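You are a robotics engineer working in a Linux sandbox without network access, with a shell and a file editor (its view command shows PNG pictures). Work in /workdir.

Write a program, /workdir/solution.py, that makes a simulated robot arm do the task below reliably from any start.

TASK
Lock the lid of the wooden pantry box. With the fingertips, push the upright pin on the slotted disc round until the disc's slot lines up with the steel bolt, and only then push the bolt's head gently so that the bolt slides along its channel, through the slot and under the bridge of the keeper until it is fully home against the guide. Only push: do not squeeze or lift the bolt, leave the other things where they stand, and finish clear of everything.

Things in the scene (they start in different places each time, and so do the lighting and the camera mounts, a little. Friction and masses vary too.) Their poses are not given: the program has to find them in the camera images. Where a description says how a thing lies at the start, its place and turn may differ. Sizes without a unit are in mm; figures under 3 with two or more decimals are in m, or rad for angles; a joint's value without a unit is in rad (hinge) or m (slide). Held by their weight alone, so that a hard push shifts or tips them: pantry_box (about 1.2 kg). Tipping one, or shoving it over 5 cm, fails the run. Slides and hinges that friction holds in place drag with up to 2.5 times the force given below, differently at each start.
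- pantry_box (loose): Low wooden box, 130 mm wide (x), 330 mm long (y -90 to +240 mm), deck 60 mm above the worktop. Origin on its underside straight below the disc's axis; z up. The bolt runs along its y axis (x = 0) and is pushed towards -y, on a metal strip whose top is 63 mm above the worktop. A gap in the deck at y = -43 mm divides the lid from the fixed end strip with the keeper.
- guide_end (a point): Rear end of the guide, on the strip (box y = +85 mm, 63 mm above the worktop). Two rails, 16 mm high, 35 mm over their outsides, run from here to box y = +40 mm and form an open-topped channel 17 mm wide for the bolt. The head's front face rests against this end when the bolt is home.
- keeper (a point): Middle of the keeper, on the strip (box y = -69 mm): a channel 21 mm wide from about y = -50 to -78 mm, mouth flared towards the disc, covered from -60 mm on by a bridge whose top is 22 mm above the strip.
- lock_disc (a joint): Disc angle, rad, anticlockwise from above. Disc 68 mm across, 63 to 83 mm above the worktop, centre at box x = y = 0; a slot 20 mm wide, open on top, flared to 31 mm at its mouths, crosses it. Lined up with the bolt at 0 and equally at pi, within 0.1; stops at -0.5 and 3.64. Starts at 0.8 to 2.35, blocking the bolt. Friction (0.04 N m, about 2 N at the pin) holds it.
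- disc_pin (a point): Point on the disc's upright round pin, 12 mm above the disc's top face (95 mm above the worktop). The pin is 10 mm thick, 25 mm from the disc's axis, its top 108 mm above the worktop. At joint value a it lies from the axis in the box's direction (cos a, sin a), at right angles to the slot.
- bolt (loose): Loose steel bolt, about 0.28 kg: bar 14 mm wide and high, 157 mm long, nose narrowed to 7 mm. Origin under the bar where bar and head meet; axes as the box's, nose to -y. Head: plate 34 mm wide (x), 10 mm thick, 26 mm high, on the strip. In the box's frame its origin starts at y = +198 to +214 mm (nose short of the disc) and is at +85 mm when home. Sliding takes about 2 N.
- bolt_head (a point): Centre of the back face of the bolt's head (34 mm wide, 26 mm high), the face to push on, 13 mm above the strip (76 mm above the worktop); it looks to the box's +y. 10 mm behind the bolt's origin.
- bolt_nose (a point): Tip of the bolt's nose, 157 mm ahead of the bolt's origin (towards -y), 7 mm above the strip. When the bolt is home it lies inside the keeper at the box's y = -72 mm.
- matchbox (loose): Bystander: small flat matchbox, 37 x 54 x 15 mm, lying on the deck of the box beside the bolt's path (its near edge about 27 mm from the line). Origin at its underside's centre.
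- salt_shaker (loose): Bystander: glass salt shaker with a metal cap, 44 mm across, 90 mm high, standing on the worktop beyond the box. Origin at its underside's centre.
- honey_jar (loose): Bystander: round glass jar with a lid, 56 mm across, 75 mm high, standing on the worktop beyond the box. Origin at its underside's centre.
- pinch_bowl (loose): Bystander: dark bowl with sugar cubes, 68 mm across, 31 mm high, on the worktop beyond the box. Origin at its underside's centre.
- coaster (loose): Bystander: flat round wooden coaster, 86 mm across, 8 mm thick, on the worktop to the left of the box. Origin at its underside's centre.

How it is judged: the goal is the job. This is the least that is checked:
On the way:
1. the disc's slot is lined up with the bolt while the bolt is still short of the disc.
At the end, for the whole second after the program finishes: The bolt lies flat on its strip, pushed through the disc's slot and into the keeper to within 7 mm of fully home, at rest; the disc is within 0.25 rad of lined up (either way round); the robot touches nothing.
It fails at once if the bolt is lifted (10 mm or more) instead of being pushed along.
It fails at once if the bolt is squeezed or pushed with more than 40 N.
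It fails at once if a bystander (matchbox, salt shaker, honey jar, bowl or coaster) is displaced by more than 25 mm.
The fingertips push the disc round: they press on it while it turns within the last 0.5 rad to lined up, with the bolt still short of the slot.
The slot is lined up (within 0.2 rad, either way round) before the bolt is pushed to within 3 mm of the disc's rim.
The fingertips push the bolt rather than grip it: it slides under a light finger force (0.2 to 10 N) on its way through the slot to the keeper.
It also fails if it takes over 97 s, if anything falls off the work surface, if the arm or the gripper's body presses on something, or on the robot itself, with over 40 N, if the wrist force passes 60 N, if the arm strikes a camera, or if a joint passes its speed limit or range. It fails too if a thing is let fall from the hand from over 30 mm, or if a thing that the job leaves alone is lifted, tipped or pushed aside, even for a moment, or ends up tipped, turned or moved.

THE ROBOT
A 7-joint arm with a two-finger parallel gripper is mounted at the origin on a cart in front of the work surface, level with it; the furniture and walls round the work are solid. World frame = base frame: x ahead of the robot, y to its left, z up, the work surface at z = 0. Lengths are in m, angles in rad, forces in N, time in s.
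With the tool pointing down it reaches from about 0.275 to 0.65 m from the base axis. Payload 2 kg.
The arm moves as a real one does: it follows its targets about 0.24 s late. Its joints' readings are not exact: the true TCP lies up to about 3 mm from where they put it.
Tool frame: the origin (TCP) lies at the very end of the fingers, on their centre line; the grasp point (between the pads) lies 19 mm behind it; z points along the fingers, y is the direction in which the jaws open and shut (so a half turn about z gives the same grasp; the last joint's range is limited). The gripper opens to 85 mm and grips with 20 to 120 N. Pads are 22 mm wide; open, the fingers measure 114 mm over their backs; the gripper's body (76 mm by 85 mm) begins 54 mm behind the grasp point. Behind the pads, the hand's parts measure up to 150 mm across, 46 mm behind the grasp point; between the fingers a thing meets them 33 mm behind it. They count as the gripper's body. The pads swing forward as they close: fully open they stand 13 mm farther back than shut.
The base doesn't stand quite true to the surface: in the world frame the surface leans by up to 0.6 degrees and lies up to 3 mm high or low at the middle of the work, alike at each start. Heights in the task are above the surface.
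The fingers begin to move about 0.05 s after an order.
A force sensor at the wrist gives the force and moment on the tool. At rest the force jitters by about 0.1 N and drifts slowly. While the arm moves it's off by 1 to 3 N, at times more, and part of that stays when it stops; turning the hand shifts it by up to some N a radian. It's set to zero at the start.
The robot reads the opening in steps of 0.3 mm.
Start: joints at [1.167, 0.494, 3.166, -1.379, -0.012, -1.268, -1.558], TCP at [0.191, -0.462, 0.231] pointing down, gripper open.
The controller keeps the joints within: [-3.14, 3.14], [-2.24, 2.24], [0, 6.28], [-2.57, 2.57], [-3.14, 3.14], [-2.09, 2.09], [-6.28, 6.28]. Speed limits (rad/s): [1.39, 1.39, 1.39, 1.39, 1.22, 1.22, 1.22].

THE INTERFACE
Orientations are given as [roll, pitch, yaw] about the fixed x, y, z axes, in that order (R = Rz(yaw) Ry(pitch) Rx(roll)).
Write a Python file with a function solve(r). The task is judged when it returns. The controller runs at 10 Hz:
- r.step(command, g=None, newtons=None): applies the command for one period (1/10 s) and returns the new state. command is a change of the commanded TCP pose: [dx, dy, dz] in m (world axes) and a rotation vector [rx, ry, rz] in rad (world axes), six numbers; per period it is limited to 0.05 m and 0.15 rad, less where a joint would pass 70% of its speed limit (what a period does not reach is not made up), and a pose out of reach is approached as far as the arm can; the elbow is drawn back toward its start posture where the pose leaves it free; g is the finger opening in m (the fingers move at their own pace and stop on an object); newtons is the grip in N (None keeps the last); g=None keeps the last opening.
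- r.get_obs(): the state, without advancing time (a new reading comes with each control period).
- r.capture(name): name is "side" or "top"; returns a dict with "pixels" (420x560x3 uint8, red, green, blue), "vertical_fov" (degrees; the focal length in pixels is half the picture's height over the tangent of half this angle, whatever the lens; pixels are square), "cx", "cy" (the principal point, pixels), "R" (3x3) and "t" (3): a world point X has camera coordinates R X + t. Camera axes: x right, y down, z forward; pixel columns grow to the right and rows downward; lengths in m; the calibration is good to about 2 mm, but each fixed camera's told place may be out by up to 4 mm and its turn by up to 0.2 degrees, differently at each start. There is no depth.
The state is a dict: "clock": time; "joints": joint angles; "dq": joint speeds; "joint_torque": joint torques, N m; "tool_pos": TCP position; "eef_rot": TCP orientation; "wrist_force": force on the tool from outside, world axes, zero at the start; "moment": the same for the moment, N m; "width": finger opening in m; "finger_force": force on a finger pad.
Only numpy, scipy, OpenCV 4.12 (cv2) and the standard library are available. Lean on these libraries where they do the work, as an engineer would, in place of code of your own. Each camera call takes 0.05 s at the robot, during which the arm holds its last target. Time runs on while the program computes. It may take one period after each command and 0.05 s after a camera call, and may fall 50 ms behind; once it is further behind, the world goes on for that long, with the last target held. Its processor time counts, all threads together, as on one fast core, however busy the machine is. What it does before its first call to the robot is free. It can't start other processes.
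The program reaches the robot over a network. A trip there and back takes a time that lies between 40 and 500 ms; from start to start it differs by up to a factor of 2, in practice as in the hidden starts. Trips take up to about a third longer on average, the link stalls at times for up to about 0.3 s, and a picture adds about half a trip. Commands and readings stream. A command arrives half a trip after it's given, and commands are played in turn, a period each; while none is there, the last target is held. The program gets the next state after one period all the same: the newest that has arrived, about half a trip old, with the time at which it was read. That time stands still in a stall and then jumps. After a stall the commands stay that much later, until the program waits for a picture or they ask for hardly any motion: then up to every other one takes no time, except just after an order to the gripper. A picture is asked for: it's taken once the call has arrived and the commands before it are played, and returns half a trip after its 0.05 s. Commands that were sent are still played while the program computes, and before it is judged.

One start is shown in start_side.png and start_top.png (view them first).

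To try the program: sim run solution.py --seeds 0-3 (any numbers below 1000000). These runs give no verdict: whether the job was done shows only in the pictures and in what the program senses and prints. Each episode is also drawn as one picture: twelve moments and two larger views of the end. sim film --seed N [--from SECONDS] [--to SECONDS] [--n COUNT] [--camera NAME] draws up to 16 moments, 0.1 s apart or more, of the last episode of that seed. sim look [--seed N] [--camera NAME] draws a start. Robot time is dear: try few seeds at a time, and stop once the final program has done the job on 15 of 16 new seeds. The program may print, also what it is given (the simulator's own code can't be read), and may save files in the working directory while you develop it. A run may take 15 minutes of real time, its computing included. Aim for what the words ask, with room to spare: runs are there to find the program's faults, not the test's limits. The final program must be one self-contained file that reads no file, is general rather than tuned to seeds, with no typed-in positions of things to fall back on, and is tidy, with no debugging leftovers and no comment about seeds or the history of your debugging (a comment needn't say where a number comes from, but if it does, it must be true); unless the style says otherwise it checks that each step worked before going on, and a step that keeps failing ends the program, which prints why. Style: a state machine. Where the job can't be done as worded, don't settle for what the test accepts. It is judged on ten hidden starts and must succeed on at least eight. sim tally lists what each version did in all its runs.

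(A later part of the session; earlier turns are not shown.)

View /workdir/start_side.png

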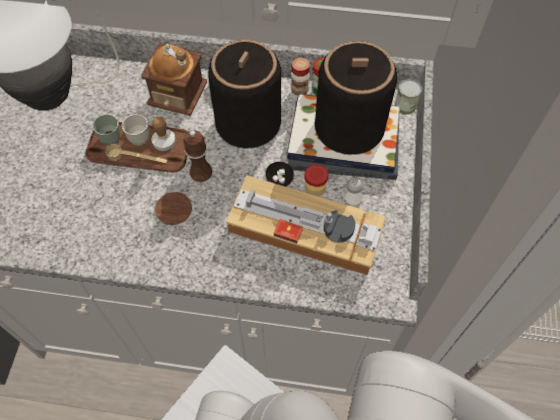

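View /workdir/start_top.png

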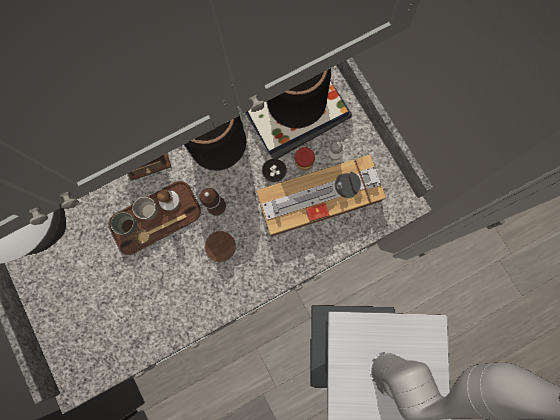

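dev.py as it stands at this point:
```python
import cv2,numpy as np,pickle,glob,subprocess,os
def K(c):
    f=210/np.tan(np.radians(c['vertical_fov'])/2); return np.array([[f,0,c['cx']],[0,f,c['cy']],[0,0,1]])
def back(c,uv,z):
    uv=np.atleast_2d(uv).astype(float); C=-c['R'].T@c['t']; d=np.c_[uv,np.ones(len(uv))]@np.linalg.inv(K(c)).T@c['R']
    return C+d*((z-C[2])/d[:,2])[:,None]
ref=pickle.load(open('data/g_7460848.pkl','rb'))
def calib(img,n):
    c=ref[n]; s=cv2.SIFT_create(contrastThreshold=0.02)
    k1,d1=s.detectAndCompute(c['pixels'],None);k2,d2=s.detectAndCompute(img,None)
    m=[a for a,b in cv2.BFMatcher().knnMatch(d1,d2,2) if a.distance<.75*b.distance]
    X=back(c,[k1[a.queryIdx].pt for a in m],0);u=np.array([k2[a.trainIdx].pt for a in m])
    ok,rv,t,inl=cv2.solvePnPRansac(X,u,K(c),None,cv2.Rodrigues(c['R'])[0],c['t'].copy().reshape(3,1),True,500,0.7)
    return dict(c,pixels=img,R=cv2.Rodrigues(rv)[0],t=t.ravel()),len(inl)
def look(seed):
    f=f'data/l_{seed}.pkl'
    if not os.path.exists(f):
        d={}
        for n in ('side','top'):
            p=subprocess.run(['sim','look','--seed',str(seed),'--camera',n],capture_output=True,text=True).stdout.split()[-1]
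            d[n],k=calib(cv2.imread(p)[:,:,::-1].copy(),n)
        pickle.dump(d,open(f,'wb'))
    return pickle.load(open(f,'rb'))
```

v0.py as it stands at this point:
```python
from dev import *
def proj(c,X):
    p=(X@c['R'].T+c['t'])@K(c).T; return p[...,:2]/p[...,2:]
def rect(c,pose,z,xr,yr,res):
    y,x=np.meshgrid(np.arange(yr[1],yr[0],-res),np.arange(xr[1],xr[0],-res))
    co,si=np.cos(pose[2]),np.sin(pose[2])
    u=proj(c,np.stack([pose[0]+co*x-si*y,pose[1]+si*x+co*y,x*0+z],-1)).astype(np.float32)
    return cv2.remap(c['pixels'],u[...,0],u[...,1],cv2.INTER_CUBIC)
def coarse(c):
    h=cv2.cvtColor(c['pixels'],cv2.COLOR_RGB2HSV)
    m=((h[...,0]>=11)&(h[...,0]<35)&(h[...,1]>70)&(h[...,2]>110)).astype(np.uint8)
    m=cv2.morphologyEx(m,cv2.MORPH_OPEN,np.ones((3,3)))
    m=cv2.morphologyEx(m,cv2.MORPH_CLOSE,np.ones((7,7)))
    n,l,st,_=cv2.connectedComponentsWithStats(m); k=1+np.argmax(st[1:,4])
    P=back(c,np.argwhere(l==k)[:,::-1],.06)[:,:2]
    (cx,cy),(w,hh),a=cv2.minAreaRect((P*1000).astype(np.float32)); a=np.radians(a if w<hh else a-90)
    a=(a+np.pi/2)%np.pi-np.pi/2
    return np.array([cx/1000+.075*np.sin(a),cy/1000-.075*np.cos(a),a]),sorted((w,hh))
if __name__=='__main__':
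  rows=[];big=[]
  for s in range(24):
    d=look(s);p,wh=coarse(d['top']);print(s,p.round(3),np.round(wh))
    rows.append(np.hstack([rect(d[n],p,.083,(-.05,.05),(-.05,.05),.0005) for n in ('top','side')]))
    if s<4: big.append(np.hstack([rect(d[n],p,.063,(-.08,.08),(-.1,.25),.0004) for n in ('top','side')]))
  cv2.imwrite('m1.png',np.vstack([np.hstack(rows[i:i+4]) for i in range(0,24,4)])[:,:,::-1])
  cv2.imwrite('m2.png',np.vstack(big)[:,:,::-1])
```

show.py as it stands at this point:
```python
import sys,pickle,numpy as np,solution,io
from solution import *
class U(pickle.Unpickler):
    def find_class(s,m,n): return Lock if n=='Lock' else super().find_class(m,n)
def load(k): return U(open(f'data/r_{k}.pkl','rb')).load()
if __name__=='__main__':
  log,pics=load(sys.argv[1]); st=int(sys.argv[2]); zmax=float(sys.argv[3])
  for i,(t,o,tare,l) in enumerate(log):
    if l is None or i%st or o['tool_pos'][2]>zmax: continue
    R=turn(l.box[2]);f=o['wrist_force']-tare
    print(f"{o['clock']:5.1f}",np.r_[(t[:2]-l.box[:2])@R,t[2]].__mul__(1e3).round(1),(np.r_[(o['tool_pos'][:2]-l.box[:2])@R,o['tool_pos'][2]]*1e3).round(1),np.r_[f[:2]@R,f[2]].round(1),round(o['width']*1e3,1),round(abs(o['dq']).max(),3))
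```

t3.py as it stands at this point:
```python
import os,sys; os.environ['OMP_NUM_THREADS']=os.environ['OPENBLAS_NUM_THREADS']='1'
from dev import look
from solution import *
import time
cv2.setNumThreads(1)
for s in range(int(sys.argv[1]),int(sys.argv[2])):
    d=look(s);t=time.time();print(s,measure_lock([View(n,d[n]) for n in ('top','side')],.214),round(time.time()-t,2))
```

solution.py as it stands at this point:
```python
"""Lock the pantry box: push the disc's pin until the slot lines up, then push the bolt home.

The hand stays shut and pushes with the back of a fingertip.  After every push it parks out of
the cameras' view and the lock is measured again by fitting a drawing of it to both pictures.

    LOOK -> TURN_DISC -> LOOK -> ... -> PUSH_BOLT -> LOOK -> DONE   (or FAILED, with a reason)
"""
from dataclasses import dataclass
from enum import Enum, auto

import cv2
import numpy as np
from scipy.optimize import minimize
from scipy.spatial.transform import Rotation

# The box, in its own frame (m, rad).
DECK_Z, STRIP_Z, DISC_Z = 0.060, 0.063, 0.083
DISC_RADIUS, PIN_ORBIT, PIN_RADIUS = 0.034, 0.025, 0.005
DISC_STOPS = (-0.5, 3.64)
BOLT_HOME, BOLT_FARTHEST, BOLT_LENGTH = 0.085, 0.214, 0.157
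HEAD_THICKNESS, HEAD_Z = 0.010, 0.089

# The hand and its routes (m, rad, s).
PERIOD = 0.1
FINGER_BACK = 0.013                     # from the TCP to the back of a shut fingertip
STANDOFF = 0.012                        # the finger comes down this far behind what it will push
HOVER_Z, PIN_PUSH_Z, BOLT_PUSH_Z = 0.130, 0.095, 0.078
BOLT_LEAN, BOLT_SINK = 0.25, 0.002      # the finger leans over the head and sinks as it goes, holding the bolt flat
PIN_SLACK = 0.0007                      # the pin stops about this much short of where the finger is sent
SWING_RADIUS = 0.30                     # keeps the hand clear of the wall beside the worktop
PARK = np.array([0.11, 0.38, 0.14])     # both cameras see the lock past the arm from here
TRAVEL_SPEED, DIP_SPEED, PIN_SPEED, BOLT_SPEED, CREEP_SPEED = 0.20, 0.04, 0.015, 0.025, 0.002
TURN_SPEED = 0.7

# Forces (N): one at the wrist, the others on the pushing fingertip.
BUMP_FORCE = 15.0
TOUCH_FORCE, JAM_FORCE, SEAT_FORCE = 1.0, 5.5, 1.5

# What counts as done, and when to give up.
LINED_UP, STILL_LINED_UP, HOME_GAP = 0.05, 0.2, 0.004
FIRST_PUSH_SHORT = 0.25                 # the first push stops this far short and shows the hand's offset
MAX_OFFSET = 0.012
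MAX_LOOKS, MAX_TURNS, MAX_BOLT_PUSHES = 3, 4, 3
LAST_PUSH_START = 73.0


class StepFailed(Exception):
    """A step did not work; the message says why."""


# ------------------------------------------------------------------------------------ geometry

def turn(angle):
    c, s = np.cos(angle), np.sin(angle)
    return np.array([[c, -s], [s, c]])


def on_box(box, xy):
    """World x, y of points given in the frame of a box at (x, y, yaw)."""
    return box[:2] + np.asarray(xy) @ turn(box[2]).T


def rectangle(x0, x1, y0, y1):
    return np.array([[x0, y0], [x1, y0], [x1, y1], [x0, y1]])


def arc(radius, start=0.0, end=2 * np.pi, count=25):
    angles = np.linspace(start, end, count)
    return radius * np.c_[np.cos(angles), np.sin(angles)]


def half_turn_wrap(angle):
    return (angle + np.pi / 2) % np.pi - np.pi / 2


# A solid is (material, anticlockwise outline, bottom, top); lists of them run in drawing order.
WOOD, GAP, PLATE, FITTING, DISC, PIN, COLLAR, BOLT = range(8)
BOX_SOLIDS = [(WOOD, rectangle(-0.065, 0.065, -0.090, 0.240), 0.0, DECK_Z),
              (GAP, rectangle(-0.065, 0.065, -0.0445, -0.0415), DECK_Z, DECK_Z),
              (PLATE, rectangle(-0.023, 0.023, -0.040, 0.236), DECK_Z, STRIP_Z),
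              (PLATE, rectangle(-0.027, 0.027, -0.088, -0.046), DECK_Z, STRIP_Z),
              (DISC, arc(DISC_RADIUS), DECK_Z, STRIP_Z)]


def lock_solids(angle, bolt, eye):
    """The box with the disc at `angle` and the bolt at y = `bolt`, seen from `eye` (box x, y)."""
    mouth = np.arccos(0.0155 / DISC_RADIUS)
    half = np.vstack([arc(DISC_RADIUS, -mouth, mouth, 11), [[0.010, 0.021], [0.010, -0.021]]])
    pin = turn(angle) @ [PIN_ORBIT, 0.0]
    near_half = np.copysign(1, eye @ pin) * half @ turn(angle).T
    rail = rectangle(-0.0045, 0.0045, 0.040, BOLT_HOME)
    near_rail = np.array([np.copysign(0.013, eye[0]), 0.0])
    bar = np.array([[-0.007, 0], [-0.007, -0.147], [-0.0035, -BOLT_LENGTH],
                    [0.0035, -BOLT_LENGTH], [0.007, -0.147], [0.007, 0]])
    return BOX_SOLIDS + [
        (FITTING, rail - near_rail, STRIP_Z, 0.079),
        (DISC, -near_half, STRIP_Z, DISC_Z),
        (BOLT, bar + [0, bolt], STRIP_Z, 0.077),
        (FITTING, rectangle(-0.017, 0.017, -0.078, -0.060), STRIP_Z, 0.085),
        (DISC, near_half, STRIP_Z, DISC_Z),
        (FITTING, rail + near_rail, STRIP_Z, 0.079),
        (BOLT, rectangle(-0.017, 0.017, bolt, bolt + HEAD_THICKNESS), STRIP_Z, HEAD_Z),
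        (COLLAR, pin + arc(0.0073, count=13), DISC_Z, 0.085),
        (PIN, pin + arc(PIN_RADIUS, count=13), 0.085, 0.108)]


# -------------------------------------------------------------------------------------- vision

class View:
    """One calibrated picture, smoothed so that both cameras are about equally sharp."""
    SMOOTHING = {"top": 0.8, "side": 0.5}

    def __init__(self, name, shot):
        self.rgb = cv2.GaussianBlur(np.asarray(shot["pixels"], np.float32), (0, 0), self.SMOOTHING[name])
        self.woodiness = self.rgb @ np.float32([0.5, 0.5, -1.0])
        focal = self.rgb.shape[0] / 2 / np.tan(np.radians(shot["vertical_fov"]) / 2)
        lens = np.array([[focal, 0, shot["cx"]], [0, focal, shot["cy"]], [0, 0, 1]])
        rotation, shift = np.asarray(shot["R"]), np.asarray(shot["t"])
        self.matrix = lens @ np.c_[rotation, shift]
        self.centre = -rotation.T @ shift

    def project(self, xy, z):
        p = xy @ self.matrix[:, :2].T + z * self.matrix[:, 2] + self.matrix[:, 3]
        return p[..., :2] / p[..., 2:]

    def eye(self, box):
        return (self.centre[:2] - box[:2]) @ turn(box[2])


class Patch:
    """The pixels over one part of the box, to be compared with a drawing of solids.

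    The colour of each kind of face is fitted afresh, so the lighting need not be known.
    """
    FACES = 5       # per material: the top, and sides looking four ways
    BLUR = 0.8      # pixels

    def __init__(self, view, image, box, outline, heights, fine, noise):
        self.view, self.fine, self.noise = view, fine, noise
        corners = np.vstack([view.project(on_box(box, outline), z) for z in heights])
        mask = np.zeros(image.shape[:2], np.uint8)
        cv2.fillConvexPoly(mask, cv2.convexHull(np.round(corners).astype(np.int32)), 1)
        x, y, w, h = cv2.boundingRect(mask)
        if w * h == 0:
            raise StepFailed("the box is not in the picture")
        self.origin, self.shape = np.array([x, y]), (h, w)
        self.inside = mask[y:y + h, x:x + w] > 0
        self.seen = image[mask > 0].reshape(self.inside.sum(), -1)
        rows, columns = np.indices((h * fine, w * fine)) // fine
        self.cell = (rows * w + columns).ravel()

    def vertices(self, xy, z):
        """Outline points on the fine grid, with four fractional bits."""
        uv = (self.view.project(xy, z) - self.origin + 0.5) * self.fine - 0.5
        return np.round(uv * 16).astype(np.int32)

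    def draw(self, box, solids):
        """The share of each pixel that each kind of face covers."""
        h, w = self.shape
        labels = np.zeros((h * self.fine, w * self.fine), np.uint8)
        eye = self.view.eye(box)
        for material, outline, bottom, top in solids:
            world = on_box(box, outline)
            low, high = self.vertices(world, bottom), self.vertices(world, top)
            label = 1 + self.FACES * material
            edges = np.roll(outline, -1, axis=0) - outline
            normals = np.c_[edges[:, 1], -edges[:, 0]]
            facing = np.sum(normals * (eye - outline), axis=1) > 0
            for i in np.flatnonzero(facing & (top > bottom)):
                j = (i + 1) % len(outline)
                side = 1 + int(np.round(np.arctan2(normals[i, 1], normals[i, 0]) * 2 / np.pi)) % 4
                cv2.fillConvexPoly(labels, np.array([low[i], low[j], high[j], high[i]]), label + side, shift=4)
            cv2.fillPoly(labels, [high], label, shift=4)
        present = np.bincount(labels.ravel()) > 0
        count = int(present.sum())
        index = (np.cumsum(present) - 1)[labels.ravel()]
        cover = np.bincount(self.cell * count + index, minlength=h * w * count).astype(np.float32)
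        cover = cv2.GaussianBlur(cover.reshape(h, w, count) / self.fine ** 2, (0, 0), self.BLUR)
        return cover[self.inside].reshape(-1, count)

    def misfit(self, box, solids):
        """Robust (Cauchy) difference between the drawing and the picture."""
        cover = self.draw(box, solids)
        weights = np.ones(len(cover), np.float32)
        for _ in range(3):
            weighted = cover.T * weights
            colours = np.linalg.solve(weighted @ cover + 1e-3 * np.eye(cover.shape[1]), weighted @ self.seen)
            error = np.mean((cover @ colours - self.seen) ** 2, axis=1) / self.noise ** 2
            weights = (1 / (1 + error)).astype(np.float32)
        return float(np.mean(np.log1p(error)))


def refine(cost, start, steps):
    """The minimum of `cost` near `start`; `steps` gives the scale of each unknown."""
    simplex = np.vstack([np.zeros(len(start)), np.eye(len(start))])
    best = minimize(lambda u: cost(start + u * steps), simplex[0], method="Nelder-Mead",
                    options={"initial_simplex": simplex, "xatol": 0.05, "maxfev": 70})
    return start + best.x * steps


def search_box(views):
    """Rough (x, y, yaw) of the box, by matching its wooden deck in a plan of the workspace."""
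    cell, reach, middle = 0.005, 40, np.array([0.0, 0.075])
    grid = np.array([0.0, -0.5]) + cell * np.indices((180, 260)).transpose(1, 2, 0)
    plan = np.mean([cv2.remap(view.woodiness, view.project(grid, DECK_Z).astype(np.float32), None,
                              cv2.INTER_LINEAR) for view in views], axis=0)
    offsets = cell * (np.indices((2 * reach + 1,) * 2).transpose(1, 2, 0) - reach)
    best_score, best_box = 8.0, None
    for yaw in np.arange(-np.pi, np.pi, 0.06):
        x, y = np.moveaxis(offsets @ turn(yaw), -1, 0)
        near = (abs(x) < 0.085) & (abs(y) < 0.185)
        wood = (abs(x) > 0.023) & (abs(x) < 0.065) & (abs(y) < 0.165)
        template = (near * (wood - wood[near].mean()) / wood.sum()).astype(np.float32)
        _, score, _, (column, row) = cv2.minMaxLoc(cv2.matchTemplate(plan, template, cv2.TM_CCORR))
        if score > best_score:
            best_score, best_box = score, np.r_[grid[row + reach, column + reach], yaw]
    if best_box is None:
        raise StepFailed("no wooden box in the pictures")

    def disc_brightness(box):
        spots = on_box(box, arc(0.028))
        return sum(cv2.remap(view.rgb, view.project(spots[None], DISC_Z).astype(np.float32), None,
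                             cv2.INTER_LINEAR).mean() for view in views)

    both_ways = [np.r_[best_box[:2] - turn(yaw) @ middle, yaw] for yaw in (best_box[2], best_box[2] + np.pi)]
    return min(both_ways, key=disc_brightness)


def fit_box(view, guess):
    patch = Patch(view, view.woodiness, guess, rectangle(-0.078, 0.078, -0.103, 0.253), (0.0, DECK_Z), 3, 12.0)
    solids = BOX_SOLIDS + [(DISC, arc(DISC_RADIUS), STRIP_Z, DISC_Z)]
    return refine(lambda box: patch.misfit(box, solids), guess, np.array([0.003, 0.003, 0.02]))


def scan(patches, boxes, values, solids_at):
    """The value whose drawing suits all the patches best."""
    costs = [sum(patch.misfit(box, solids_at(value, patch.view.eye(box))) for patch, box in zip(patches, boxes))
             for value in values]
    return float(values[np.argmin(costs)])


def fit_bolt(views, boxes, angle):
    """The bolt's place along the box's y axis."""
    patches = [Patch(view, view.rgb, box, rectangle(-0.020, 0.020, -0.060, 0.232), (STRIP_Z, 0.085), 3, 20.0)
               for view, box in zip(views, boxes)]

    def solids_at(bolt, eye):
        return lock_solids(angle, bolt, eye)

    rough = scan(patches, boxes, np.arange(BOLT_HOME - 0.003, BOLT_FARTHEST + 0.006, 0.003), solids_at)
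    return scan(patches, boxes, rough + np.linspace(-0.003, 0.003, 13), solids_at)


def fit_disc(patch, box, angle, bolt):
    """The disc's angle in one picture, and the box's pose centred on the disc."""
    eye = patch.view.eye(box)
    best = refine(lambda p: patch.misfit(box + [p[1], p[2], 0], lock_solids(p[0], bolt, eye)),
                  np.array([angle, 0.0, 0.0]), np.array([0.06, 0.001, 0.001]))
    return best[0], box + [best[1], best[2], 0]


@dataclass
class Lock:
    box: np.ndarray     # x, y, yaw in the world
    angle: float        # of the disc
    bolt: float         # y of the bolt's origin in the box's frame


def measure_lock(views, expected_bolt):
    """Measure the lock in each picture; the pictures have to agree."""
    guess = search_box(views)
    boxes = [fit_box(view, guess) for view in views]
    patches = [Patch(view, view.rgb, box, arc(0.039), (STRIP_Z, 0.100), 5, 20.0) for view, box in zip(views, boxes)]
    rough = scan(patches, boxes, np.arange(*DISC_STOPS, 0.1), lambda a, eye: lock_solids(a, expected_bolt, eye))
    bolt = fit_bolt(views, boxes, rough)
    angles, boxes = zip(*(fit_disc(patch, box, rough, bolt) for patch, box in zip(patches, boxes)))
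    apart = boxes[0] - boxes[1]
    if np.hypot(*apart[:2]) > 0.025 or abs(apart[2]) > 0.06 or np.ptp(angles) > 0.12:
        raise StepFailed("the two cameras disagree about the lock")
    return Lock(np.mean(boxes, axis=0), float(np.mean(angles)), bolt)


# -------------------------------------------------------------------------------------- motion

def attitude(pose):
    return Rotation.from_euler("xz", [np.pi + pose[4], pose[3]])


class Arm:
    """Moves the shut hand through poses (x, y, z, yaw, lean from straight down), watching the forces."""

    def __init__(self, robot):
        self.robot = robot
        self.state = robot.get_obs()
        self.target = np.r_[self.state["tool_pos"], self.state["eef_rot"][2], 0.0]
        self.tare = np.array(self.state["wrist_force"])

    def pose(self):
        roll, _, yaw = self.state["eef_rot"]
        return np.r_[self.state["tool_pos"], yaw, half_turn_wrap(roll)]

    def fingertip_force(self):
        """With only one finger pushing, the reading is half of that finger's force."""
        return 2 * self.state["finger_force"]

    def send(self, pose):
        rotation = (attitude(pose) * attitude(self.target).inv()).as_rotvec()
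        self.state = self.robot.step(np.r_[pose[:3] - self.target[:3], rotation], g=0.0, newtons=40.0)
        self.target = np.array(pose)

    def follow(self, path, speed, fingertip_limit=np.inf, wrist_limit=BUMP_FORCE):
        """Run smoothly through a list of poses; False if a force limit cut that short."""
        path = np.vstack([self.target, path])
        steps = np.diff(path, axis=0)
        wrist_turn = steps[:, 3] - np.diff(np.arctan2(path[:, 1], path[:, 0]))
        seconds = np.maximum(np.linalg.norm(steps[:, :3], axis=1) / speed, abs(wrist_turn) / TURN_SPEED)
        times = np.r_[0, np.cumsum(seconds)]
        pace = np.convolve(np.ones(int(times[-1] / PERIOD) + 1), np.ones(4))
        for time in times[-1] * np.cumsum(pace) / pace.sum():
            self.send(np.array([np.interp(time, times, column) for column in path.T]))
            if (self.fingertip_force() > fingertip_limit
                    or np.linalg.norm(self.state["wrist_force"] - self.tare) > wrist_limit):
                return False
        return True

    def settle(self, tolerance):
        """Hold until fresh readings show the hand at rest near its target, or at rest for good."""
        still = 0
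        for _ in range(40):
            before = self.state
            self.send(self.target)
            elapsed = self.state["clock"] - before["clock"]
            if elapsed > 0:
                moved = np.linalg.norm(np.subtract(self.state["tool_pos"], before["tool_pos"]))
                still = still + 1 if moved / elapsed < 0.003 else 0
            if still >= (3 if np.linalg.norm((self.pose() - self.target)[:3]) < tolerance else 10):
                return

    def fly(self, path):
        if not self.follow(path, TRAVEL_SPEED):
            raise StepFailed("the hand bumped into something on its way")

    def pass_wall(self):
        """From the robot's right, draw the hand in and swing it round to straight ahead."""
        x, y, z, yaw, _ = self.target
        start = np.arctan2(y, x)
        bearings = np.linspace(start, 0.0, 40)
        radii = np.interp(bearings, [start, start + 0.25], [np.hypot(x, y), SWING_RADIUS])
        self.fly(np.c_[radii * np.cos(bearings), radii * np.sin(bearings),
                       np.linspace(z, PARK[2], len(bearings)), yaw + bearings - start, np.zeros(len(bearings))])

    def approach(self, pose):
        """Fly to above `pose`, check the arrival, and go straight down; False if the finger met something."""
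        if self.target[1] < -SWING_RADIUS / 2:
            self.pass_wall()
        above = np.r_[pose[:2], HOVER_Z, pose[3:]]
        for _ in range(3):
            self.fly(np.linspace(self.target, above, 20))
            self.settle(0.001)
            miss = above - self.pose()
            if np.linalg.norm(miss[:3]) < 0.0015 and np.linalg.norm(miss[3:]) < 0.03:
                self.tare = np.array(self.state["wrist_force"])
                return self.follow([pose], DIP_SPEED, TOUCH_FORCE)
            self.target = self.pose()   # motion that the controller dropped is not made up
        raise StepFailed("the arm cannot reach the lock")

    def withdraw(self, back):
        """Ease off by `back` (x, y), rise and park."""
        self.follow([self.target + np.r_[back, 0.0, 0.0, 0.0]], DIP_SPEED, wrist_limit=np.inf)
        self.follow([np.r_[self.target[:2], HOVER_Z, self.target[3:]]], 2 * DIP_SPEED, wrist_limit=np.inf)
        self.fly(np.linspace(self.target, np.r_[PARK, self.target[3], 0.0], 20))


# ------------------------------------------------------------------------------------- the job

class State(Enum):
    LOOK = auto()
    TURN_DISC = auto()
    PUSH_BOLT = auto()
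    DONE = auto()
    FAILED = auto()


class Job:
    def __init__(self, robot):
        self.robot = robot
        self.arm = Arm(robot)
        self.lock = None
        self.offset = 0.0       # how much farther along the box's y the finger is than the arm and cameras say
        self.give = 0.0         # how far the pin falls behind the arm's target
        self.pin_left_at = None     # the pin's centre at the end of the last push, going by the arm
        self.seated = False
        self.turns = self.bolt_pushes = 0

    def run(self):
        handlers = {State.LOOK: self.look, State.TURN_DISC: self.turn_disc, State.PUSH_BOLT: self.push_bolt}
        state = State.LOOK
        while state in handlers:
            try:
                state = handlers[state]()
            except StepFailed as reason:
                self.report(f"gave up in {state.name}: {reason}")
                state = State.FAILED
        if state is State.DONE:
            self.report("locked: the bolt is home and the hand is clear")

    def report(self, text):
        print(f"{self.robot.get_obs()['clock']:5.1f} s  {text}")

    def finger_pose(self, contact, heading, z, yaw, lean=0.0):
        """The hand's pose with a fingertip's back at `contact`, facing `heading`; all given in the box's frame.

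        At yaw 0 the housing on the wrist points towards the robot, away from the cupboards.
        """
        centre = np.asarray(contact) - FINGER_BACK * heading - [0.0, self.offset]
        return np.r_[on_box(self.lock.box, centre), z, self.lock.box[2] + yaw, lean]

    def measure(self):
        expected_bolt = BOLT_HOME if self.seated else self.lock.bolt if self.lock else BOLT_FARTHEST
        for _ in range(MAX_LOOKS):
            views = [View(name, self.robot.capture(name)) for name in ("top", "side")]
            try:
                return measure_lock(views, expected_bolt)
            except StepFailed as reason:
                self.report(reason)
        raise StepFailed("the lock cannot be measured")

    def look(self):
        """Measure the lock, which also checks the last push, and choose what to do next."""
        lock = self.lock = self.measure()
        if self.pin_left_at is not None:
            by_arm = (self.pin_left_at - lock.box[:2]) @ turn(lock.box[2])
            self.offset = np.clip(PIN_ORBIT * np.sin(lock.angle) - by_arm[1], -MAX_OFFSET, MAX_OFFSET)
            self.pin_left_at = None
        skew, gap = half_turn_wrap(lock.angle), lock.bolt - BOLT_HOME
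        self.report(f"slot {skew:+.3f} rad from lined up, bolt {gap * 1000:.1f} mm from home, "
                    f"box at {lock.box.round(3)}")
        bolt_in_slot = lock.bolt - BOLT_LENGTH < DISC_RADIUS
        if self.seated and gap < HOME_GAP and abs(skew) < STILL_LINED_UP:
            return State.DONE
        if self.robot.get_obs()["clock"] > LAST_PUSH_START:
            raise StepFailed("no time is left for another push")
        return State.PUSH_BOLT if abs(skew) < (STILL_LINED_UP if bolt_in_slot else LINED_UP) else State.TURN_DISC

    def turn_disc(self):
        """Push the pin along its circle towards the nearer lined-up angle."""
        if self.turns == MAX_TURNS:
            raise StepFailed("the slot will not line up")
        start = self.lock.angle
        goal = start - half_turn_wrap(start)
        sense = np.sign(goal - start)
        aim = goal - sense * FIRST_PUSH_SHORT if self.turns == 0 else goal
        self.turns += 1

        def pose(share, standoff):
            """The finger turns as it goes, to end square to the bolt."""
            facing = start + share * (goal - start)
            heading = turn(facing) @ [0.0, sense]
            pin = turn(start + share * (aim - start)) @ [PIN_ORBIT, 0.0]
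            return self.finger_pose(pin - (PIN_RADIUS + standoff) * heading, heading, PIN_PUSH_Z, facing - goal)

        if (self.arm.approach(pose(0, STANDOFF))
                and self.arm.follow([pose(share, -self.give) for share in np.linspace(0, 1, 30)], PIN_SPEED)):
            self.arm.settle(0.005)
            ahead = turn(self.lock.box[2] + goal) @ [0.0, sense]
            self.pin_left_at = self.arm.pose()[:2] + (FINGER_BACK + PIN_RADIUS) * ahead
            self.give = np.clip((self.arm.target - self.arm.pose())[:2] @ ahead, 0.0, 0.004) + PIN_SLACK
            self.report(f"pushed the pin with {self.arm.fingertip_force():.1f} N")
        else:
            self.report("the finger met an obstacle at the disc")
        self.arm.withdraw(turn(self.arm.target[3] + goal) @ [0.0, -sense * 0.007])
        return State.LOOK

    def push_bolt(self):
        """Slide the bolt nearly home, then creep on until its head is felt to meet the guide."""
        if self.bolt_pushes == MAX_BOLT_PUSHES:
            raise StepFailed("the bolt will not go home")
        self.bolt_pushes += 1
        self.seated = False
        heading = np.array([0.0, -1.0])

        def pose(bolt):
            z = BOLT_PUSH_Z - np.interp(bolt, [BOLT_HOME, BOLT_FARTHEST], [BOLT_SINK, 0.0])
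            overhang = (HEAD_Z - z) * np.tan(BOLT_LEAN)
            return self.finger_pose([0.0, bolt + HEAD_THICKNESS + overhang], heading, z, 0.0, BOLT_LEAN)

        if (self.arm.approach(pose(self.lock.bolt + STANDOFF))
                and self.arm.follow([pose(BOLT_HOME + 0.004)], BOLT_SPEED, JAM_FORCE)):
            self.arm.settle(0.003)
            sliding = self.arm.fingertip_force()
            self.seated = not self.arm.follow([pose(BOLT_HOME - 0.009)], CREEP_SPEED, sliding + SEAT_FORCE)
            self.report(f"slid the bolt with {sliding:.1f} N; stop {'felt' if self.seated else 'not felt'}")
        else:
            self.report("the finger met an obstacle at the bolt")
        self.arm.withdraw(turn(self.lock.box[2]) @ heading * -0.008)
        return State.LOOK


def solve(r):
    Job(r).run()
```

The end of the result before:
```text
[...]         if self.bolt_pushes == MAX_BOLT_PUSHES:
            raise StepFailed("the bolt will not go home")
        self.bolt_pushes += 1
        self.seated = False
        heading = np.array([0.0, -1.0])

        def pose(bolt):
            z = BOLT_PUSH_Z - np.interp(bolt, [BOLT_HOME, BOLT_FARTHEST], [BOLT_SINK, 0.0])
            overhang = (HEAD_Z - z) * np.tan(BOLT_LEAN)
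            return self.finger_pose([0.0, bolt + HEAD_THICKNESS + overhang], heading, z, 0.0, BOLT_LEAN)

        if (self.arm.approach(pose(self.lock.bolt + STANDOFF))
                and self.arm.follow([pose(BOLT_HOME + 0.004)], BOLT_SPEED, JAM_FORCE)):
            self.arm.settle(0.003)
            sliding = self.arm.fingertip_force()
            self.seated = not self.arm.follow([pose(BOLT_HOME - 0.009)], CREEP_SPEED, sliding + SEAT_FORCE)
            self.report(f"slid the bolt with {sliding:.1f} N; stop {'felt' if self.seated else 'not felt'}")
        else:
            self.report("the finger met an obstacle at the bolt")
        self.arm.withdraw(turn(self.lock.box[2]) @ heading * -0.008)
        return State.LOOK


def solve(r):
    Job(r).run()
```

```bash
cd /workdir; python3 -c "
from dev import look
from solution import *
from v0 import rect
rows=[]
for s in (64,30,32,44,50):
    d=look(s);V=[View(n,d[n]) for n in ('top','side')];g=search_box(V);bs=[fit_box(v,g) for v in V];print(s,g,bs)
    rows.append(np.hstack([rect(d[n],b,.083,(-.07,.07),(-.1,.25),.0004) for n,b in zip(('top','side'),bs)]))
    if s==64:
      for v,b in zip(V,bs):
        p=Patch(v,v.rgb,b,arc(.039),(STRIP_Z,.1),5,20.);print(np.round([p.misfit(b,lock_solids(a,.214,v.eye(b))) for a in np.arange(-.5,3.64,.1)],2))
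cv2.imwrite('m1.png',np.vstack(rows)[:,:,::-1])
"
```

View /workdir/m1.png

```text
64 [0.43318903 0.17274312 0.45840735] [array([0.4319296 , 0.17290959, 0.46817517]), array([0.42633813, 0.17676921, 0.47105814])]
[0.27 0.28 0.29 0.3  0.3  0.32 0.33 0.34 0.35 0.34 0.33 0.31 0.28 0.24
 0.22 0.19 0.16 0.11 0.08 0.16 0.21 0.23 0.25 0.26 0.27 0.28 0.28 0.28
 0.28 0.28 0.28 0.29 0.29 0.31 0.31 0.31 0.31 0.32 0.31 0.32 0.33 0.32]
[1.35 1.32 1.27 1.25 1.25 1.23 1.22 1.24 1.28 1.3  1.29 1.3  1.34 1.37
 1.4  1.4  1.41 1.4  1.4  1.38 1.38 1.38 1.41 1.41 1.33 1.34 1.31 1.31
 1.26 1.26 1.23 1.19 1.18 1.2  1.23 1.23 1.23 1.21 1.2  1.22 1.22 1.19]
30 [0.43642057 0.05980774 0.36      ] [array([0.44024291, 0.05367598, 0.3559108 ]), array([0.43569082, 0.05813126, 0.36577296])]
32 [0.41561185 0.16788792 0.27840735] [array([0.4135586 , 0.17142509, 0.26221121]), array([0.40907938, 0.17341385, 0.26797792])]
44 [0.44963344 0.15347538 0.48      ] [array([0.4552123 , 0.1478543 , 0.48683627]), array([0.44762623, 0.15000852, 0.50282879])]
50 [0.44963344 0.16347538 0.48      ] [array([0.45540272, 0.15738387, 0.49040071]), array([0.44998842, 0.15842075, 0.48564988])]
```

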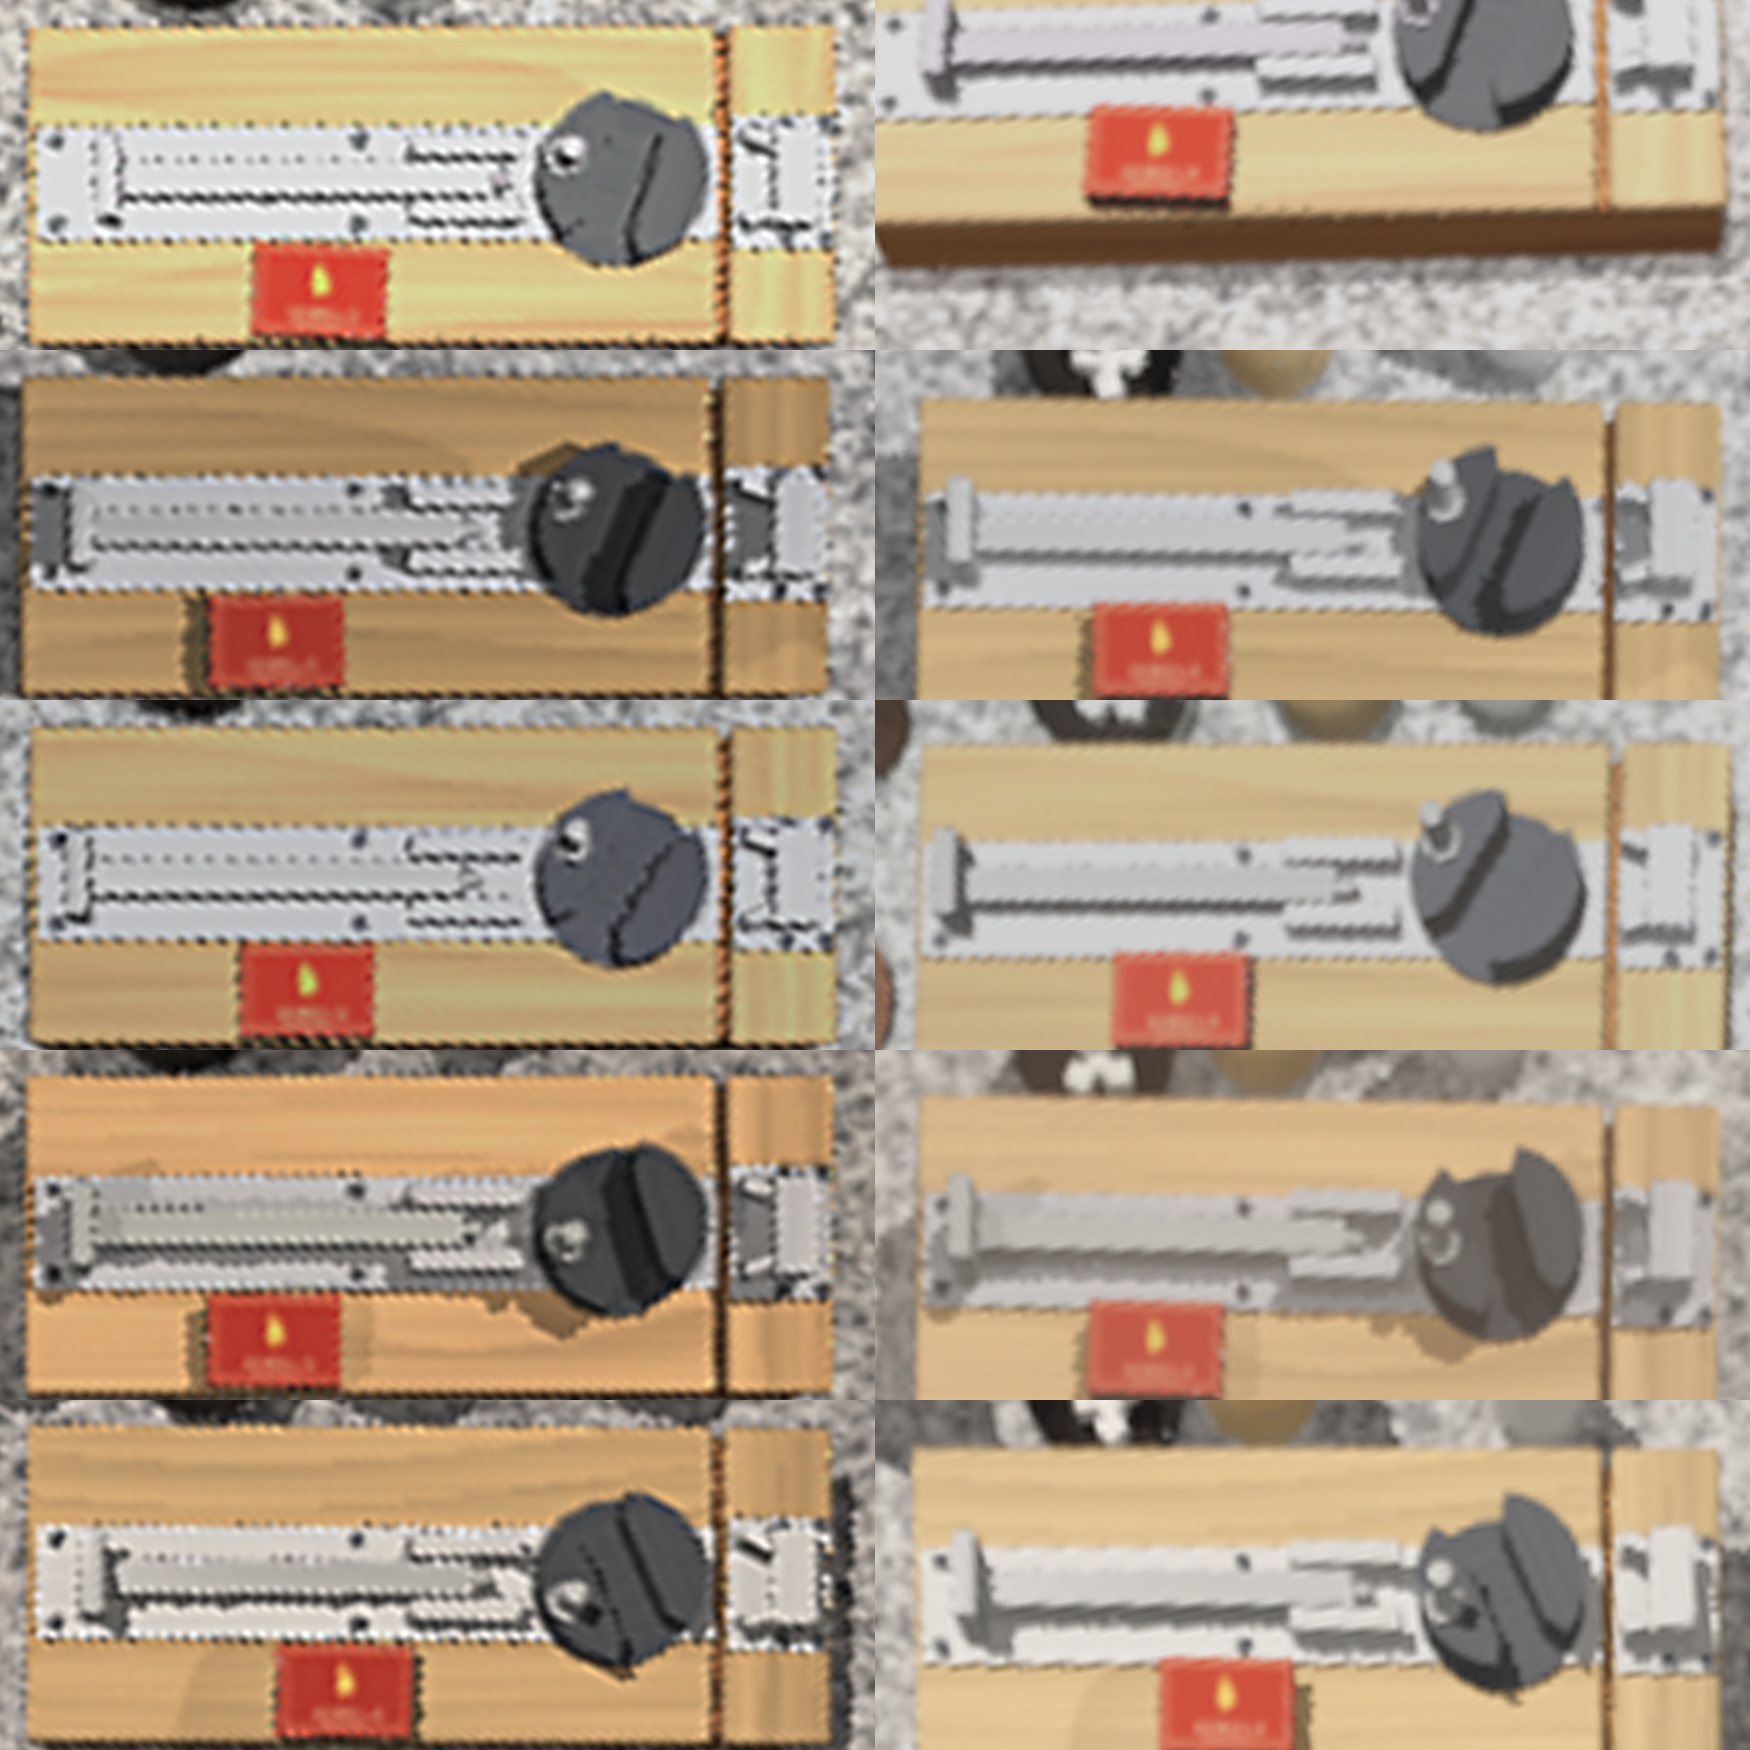

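```bash
cd /workdir; cp solution.py old.py; cat > edit.py <<'E'
s=open('solution.py').read()
def rep(a,b):
    global s
    assert s.count(a)==1,a
    s=s.replace(a,b)
rep("COLLAR, BOLT = range(8)","COLLAR, BOLT, SHADOW = range(9)")
rep("""    return BOX_SOLIDS + [
""","""    return BOX_SOLIDS + [
        (SHADOW, rectangle(-0.017, 0.017, bolt + HEAD_THICKNESS, bolt + 0.024), STRIP_Z, STRIP_Z),
""")
a=s.index("def scan(");b=s.index("def fit_disc")
s=s[:a]+'''def fit_bolt(views, boxes, angle):
    """The bolt's place along the box's y axis."""
    patches = [Patch(view, view.rgb, box, rectangle(-0.020, 0.020, -0.060, 0.232), (STRIP_Z, 0.085), 3, 20.0)
               for view, box in zip(views, boxes)]

    def cost(bolt):
        return sum(patch.misfit(box, lock_solids(angle, bolt, patch.view.eye(box)))
                   for patch, box in zip(patches, boxes))

    rough = min(np.arange(BOLT_HOME - 0.003, BOLT_FARTHEST + 0.006, 0.003), key=cost)
    return float(min(rough + np.linspace(-0.003, 0.003, 13), key=cost))


'''+s[b:]
a=s.index("def measure_lock");b=s.index("        raise StepFailed(\"the two cameras")
s=s[:a]+'''def measure_lock(views, expected_bolt):
    """Measure the lock in each picture that shows it well; those pictures have to agree."""
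    guess = search_box(views)
    trials = np.arange(*DISC_STOPS, 0.1)
    usable = []
    for view in views:
        box = fit_box(view, guess)
        patch = Patch(view, view.rgb, box, arc(0.039), (STRIP_Z, 0.100), 5, 20.0)
        costs = [patch.misfit(box, lock_solids(angle, expected_bolt, view.eye(box))) for angle in trials]
        if min(costs) < MAX_MISFIT:
            usable.append((patch, box, costs))
    if not usable:
        raise StepFailed("no picture shows the disc")
    patches, boxes, costs = zip(*usable)
    rough = trials[np.argmin(np.sum(costs, axis=0))]
    bolt = fit_bolt([patch.view for patch in patches], boxes, rough)
    angles, boxes = zip(*(fit_disc(patch, box, rough, bolt) for patch, box in zip(patches, boxes)))
    apart = np.ptp(boxes, axis=0)
    if np.hypot(*apart[:2]) > 0.025 or apart[2] > 0.06 or np.ptp(angles) > 0.12:
'''+s[b:]
rep("MAX_OFFSET = 0.012\n","MAX_OFFSET = 0.012\nMAX_MISFIT = 0.8                        # a picture that fits the drawn disc worse than this is left out\n")
open('solution.py','w').write(s)
E
python3 edit.py; sed 's/^        if min(costs) < MAX/        print(round(min(costs),2),end=" ")\n&/' solution.py > dbg.py
cat > t4.py <<'E'
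import os,sys; os.environ['OMP_NUM_THREADS']=os.environ['OPENBLAS_NUM_THREADS']='1'
from dev import look
from show import load
import dbg,old,cv2
cv2.setNumThreads(1)
def go(n,d,e):
    print(n,end=' ');L=[m.measure_lock([m.View(k,d[k]) for k in ('top','side')],e) for m in (dbg,old)]
    print([(round(l.angle,3),round(l.bolt*1e3,1)) for l in L])
k=int(sys.argv[1])
if k==3:
  for r in (279849,266581,276811,253820,273330):
    p=load(r)[1]
    for i in range(0,len(p),2): go(r,dict(p[i:i+2]),.085 if i==len(p)-2 else .21)
else:
  for s in range(24*k,24*k+24): go(s,look(s),.214)
E
for k in 0 1 2 3; do python3 t4.py $k > o$k.txt 2>&1 & done; wait; cat o[0-3].txt
```

```text
0 0.12 0.15 [(1.862, 212.0), (1.862, 212.0)]
1 0.15 0.18 [(1.038, 206.5), (1.038, 206.5)]
2 0.36 0.37 [(0.987, 209.0), (0.987, 209.0)]
3 0.13 0.24 [(0.879, 205.0), (0.879, 205.0)]
4 0.14 0.13 [(1.458, 207.0), (1.458, 207.0)]
5 0.17 0.24 [(1.866, 212.0), (1.866, 212.0)]
6 0.06 0.14 [(1.03, 208.0), (1.03, 208.0)]
7 0.11 0.11 [(1.784, 211.5), (1.784, 211.5)]
8 0.14 0.13 [(1.765, 204.5), (1.765, 204.5)]
9 0.28 0.27 [(2.234, 214.5), (2.234, 214.5)]
10 0.2 0.07 [(1.335, 201.5), (1.335, 201.5)]
11 0.26 0.21 [(2.135, 212.5), (2.135, 212.5)]
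12 0.14 0.2 [(1.43, 202.5), (1.43, 202.5)]
13 0.17 0.09 [(0.804, 210.5), (0.804, 210.5)]
14 0.26 0.11 [(1.058, 207.5), (1.058, 207.5)]
15 0.17 0.2 [(1.94, 204.5), (1.94, 204.5)]
16 0.14 0.25 [(1.852, 199.5), (1.852, 199.5)]
17 0.08 0.11 [(1.368, 204.5), (1.368, 204.5)]
18 0.13 0.13 [(1.746, 207.0), (1.746, 207.0)]
19 0.16 0.12 [(1.384, 210.0), (1.384, 210.0)]
20 0.27 0.42 [(2.277, 198.0), (2.277, 198.0)]
21 0.24 0.19 [(0.915, 201.0), (0.92, 202.0)]
22 0.11 0.09 [(2.046, 215.5), (2.046, 215.5)]
23 0.22 0.31 [(1.742, 212.0), (1.742, 212.0)]
24 0.13 0.34 [(1.507, 209.0), (1.507, 209.0)]
25 0.23 0.22 [(1.256, 202.0), (1.254, 200.0)]
26 0.12 0.16 [(1.748, 207.0), (1.748, 207.0)]
27 0.14 0.32 [(2.303, 211.5), (2.303, 211.5)]
28 0.19 0.15 [(1.108, 214.0), (1.108, 214.0)]
29 0.09 0.1 [(1.175, 198.0), (1.173, 199.0)]
30 0.34 0.29 [(1.135, 211.5), (1.135, 219.5)]
31 0.28 0.26 [(1.87, 199.5), (1.87, 199.5)]
32 0.1 0.19 [(1.036, 217.0), (1.036, 217.0)]
33 0.3 0.18 [(1.176, 204.0), (1.176, 204.0)]
34 0.12 0.09 [(1.696, 211.5), (1.696, 211.5)]
35 0.09 0.19 [(1.124, 200.5), (1.124, 200.5)]
36 0.12 0.1 [(1.059, 207.0), (1.059, 207.0)]
37 0.1 0.13 [(2.107, 205.0), (2.107, 205.0)]
38 0.16 0.2 [(1.335, 198.5), (1.335, 198.5)]
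39 0.07 0.11 [(0.87, 212.5), (0.87, 212.0)]
40 0.12 0.15 [(2.253, 202.0), (2.253, 202.0)]
41 0.09 0.09 [(1.159, 205.0), (1.159, 205.0)]
42 0.13 0.15 [(1.046, 213.5), (1.046, 213.5)]
43 0.16 0.16 [(0.999, 201.0), (0.999, 201.0)]
44 0.28 0.26 [(1.862, 213.0), (1.862, 217.0)]
45 0.3 0.39 [(0.956, 212.0), (0.956, 212.0)]
46 0.22 0.17 [(0.885, 199.5), (0.885, 199.5)]
47 0.08 0.14 [(1.974, 208.5), (1.974, 208.5)]
48 0.15 0.14 [(1.191, 211.5), (1.191, 211.5)]
49 0.11 0.1 [(2.107, 199.0), (2.107, 199.0)]
50 0.22 0.29 [(2.0, 208.5), (2.0, 208.5)]
51 0.07 0.17 [(2.131, 210.5), (2.131, 210.5)]
52 0.22 0.28 [(1.72, 205.5), (1.72, 205.5)]
53 0.22 0.16 [(2.345, 209.5), (2.345, 209.5)]
54 0.08 0.12 [(1.226, 206.0), (1.226, 206.0)]
55 0.16 0.17 [(0.978, 203.0), (0.978, 203.0)]
56 0.37 0.33 [(2.091, 201.0), (2.092, 203.0)]
57 0.13 0.15 [(2.14, 201.5), (2.14, 201.5)]
58 0.18 0.13 [(0.841, 201.0), (0.841, 201.5)]
59 0.09 0.14 [(2.27, 201.0), (2.27, 201.0)]
60 0.2 0.32 [(1.527, 206.0), (1.527, 206.0)]
61 0.18 0.13 [(0.834, 214.0), (0.834, 214.0)]
62 0.1 0.36 [(1.126, 213.0), (1.126, 213.0)]
63 0.21 0.24 [(1.54, 201.5), (1.54, 201.5)]
64 0.08 1.18 [(1.279, 201.0), (2.703, 201.0)]
65 0.37 0.24 [(1.066, 207.0), (1.066, 214.0)]
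66 0.1 0.18 [(1.167, 212.5), (1.167, 212.5)]
67 0.3 0.37 [(0.978, 206.5), (0.978, 206.5)]
68 0.19 0.28 [(1.009, 210.0), (1.009, 210.0)]
69 0.11 0.13 [(1.664, 212.0), (1.664, 212.0)]
70 0.2 0.25 [(1.703, 204.5), (1.703, 204.0)]
71 0.15 0.15 [(2.292, 201.5), (2.292, 201.5)]
279849 0.12 0.41 [(1.872, 213.5), (1.872, 214.0)]
279849 0.13 0.73 [(3.077, 211.0), (3.077, 211.0)]
279849 0.12 0.71 [(3.1, 212.0), (3.1, 212.0)]
279849 0.15 0.56 [(3.102, 87.0), (3.102, 87.0)]
266581 0.12 0.16 [(1.032, 205.5), (1.032, 206.5)]
266581 0.13 0.13 [(0.426, 205.5), (0.426, 206.5)]
266581 0.11 0.12 [(0.024, 205.5), (0.024, 206.5)]
266581 0.18 0.26 [(0.033, 85.5), (0.033, 85.5)]
276811 0.37 0.34 [(0.999, 209.0), (0.999, 209.0)]
276811 0.34 0.28 [(0.416, 209.5), (0.416, 209.5)]
276811 0.27 0.26 [(-0.008, 210.5), (-0.008, 210.5)]
276811 0.26 0.21 [(0.001, 85.5), (0.001, 85.5)]
253820 0.26 0.46 [(2.292, 198.5), (2.292, 198.5)]
253820 0.29 0.32 [(2.959, 199.5), (2.955, 200.5)]
253820 0.3 0.35 [(3.109, 199.5), (3.116, 200.5)]
253820 0.27 0.36 [(3.091, 84.5), (3.083, 87.5)]
273330 0.15 0.24 [(0.869, 206.5), (0.869, 206.5)]
273330 0.14 0.16 [(0.15, 206.5), (0.15, 206.5)]
273330 0.13 0.16 [(0.002, 206.5), (0.002, 206.5)]
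273330 0.27 0.35 [(0.018, 85.5), (0.018, 85.5)]
```

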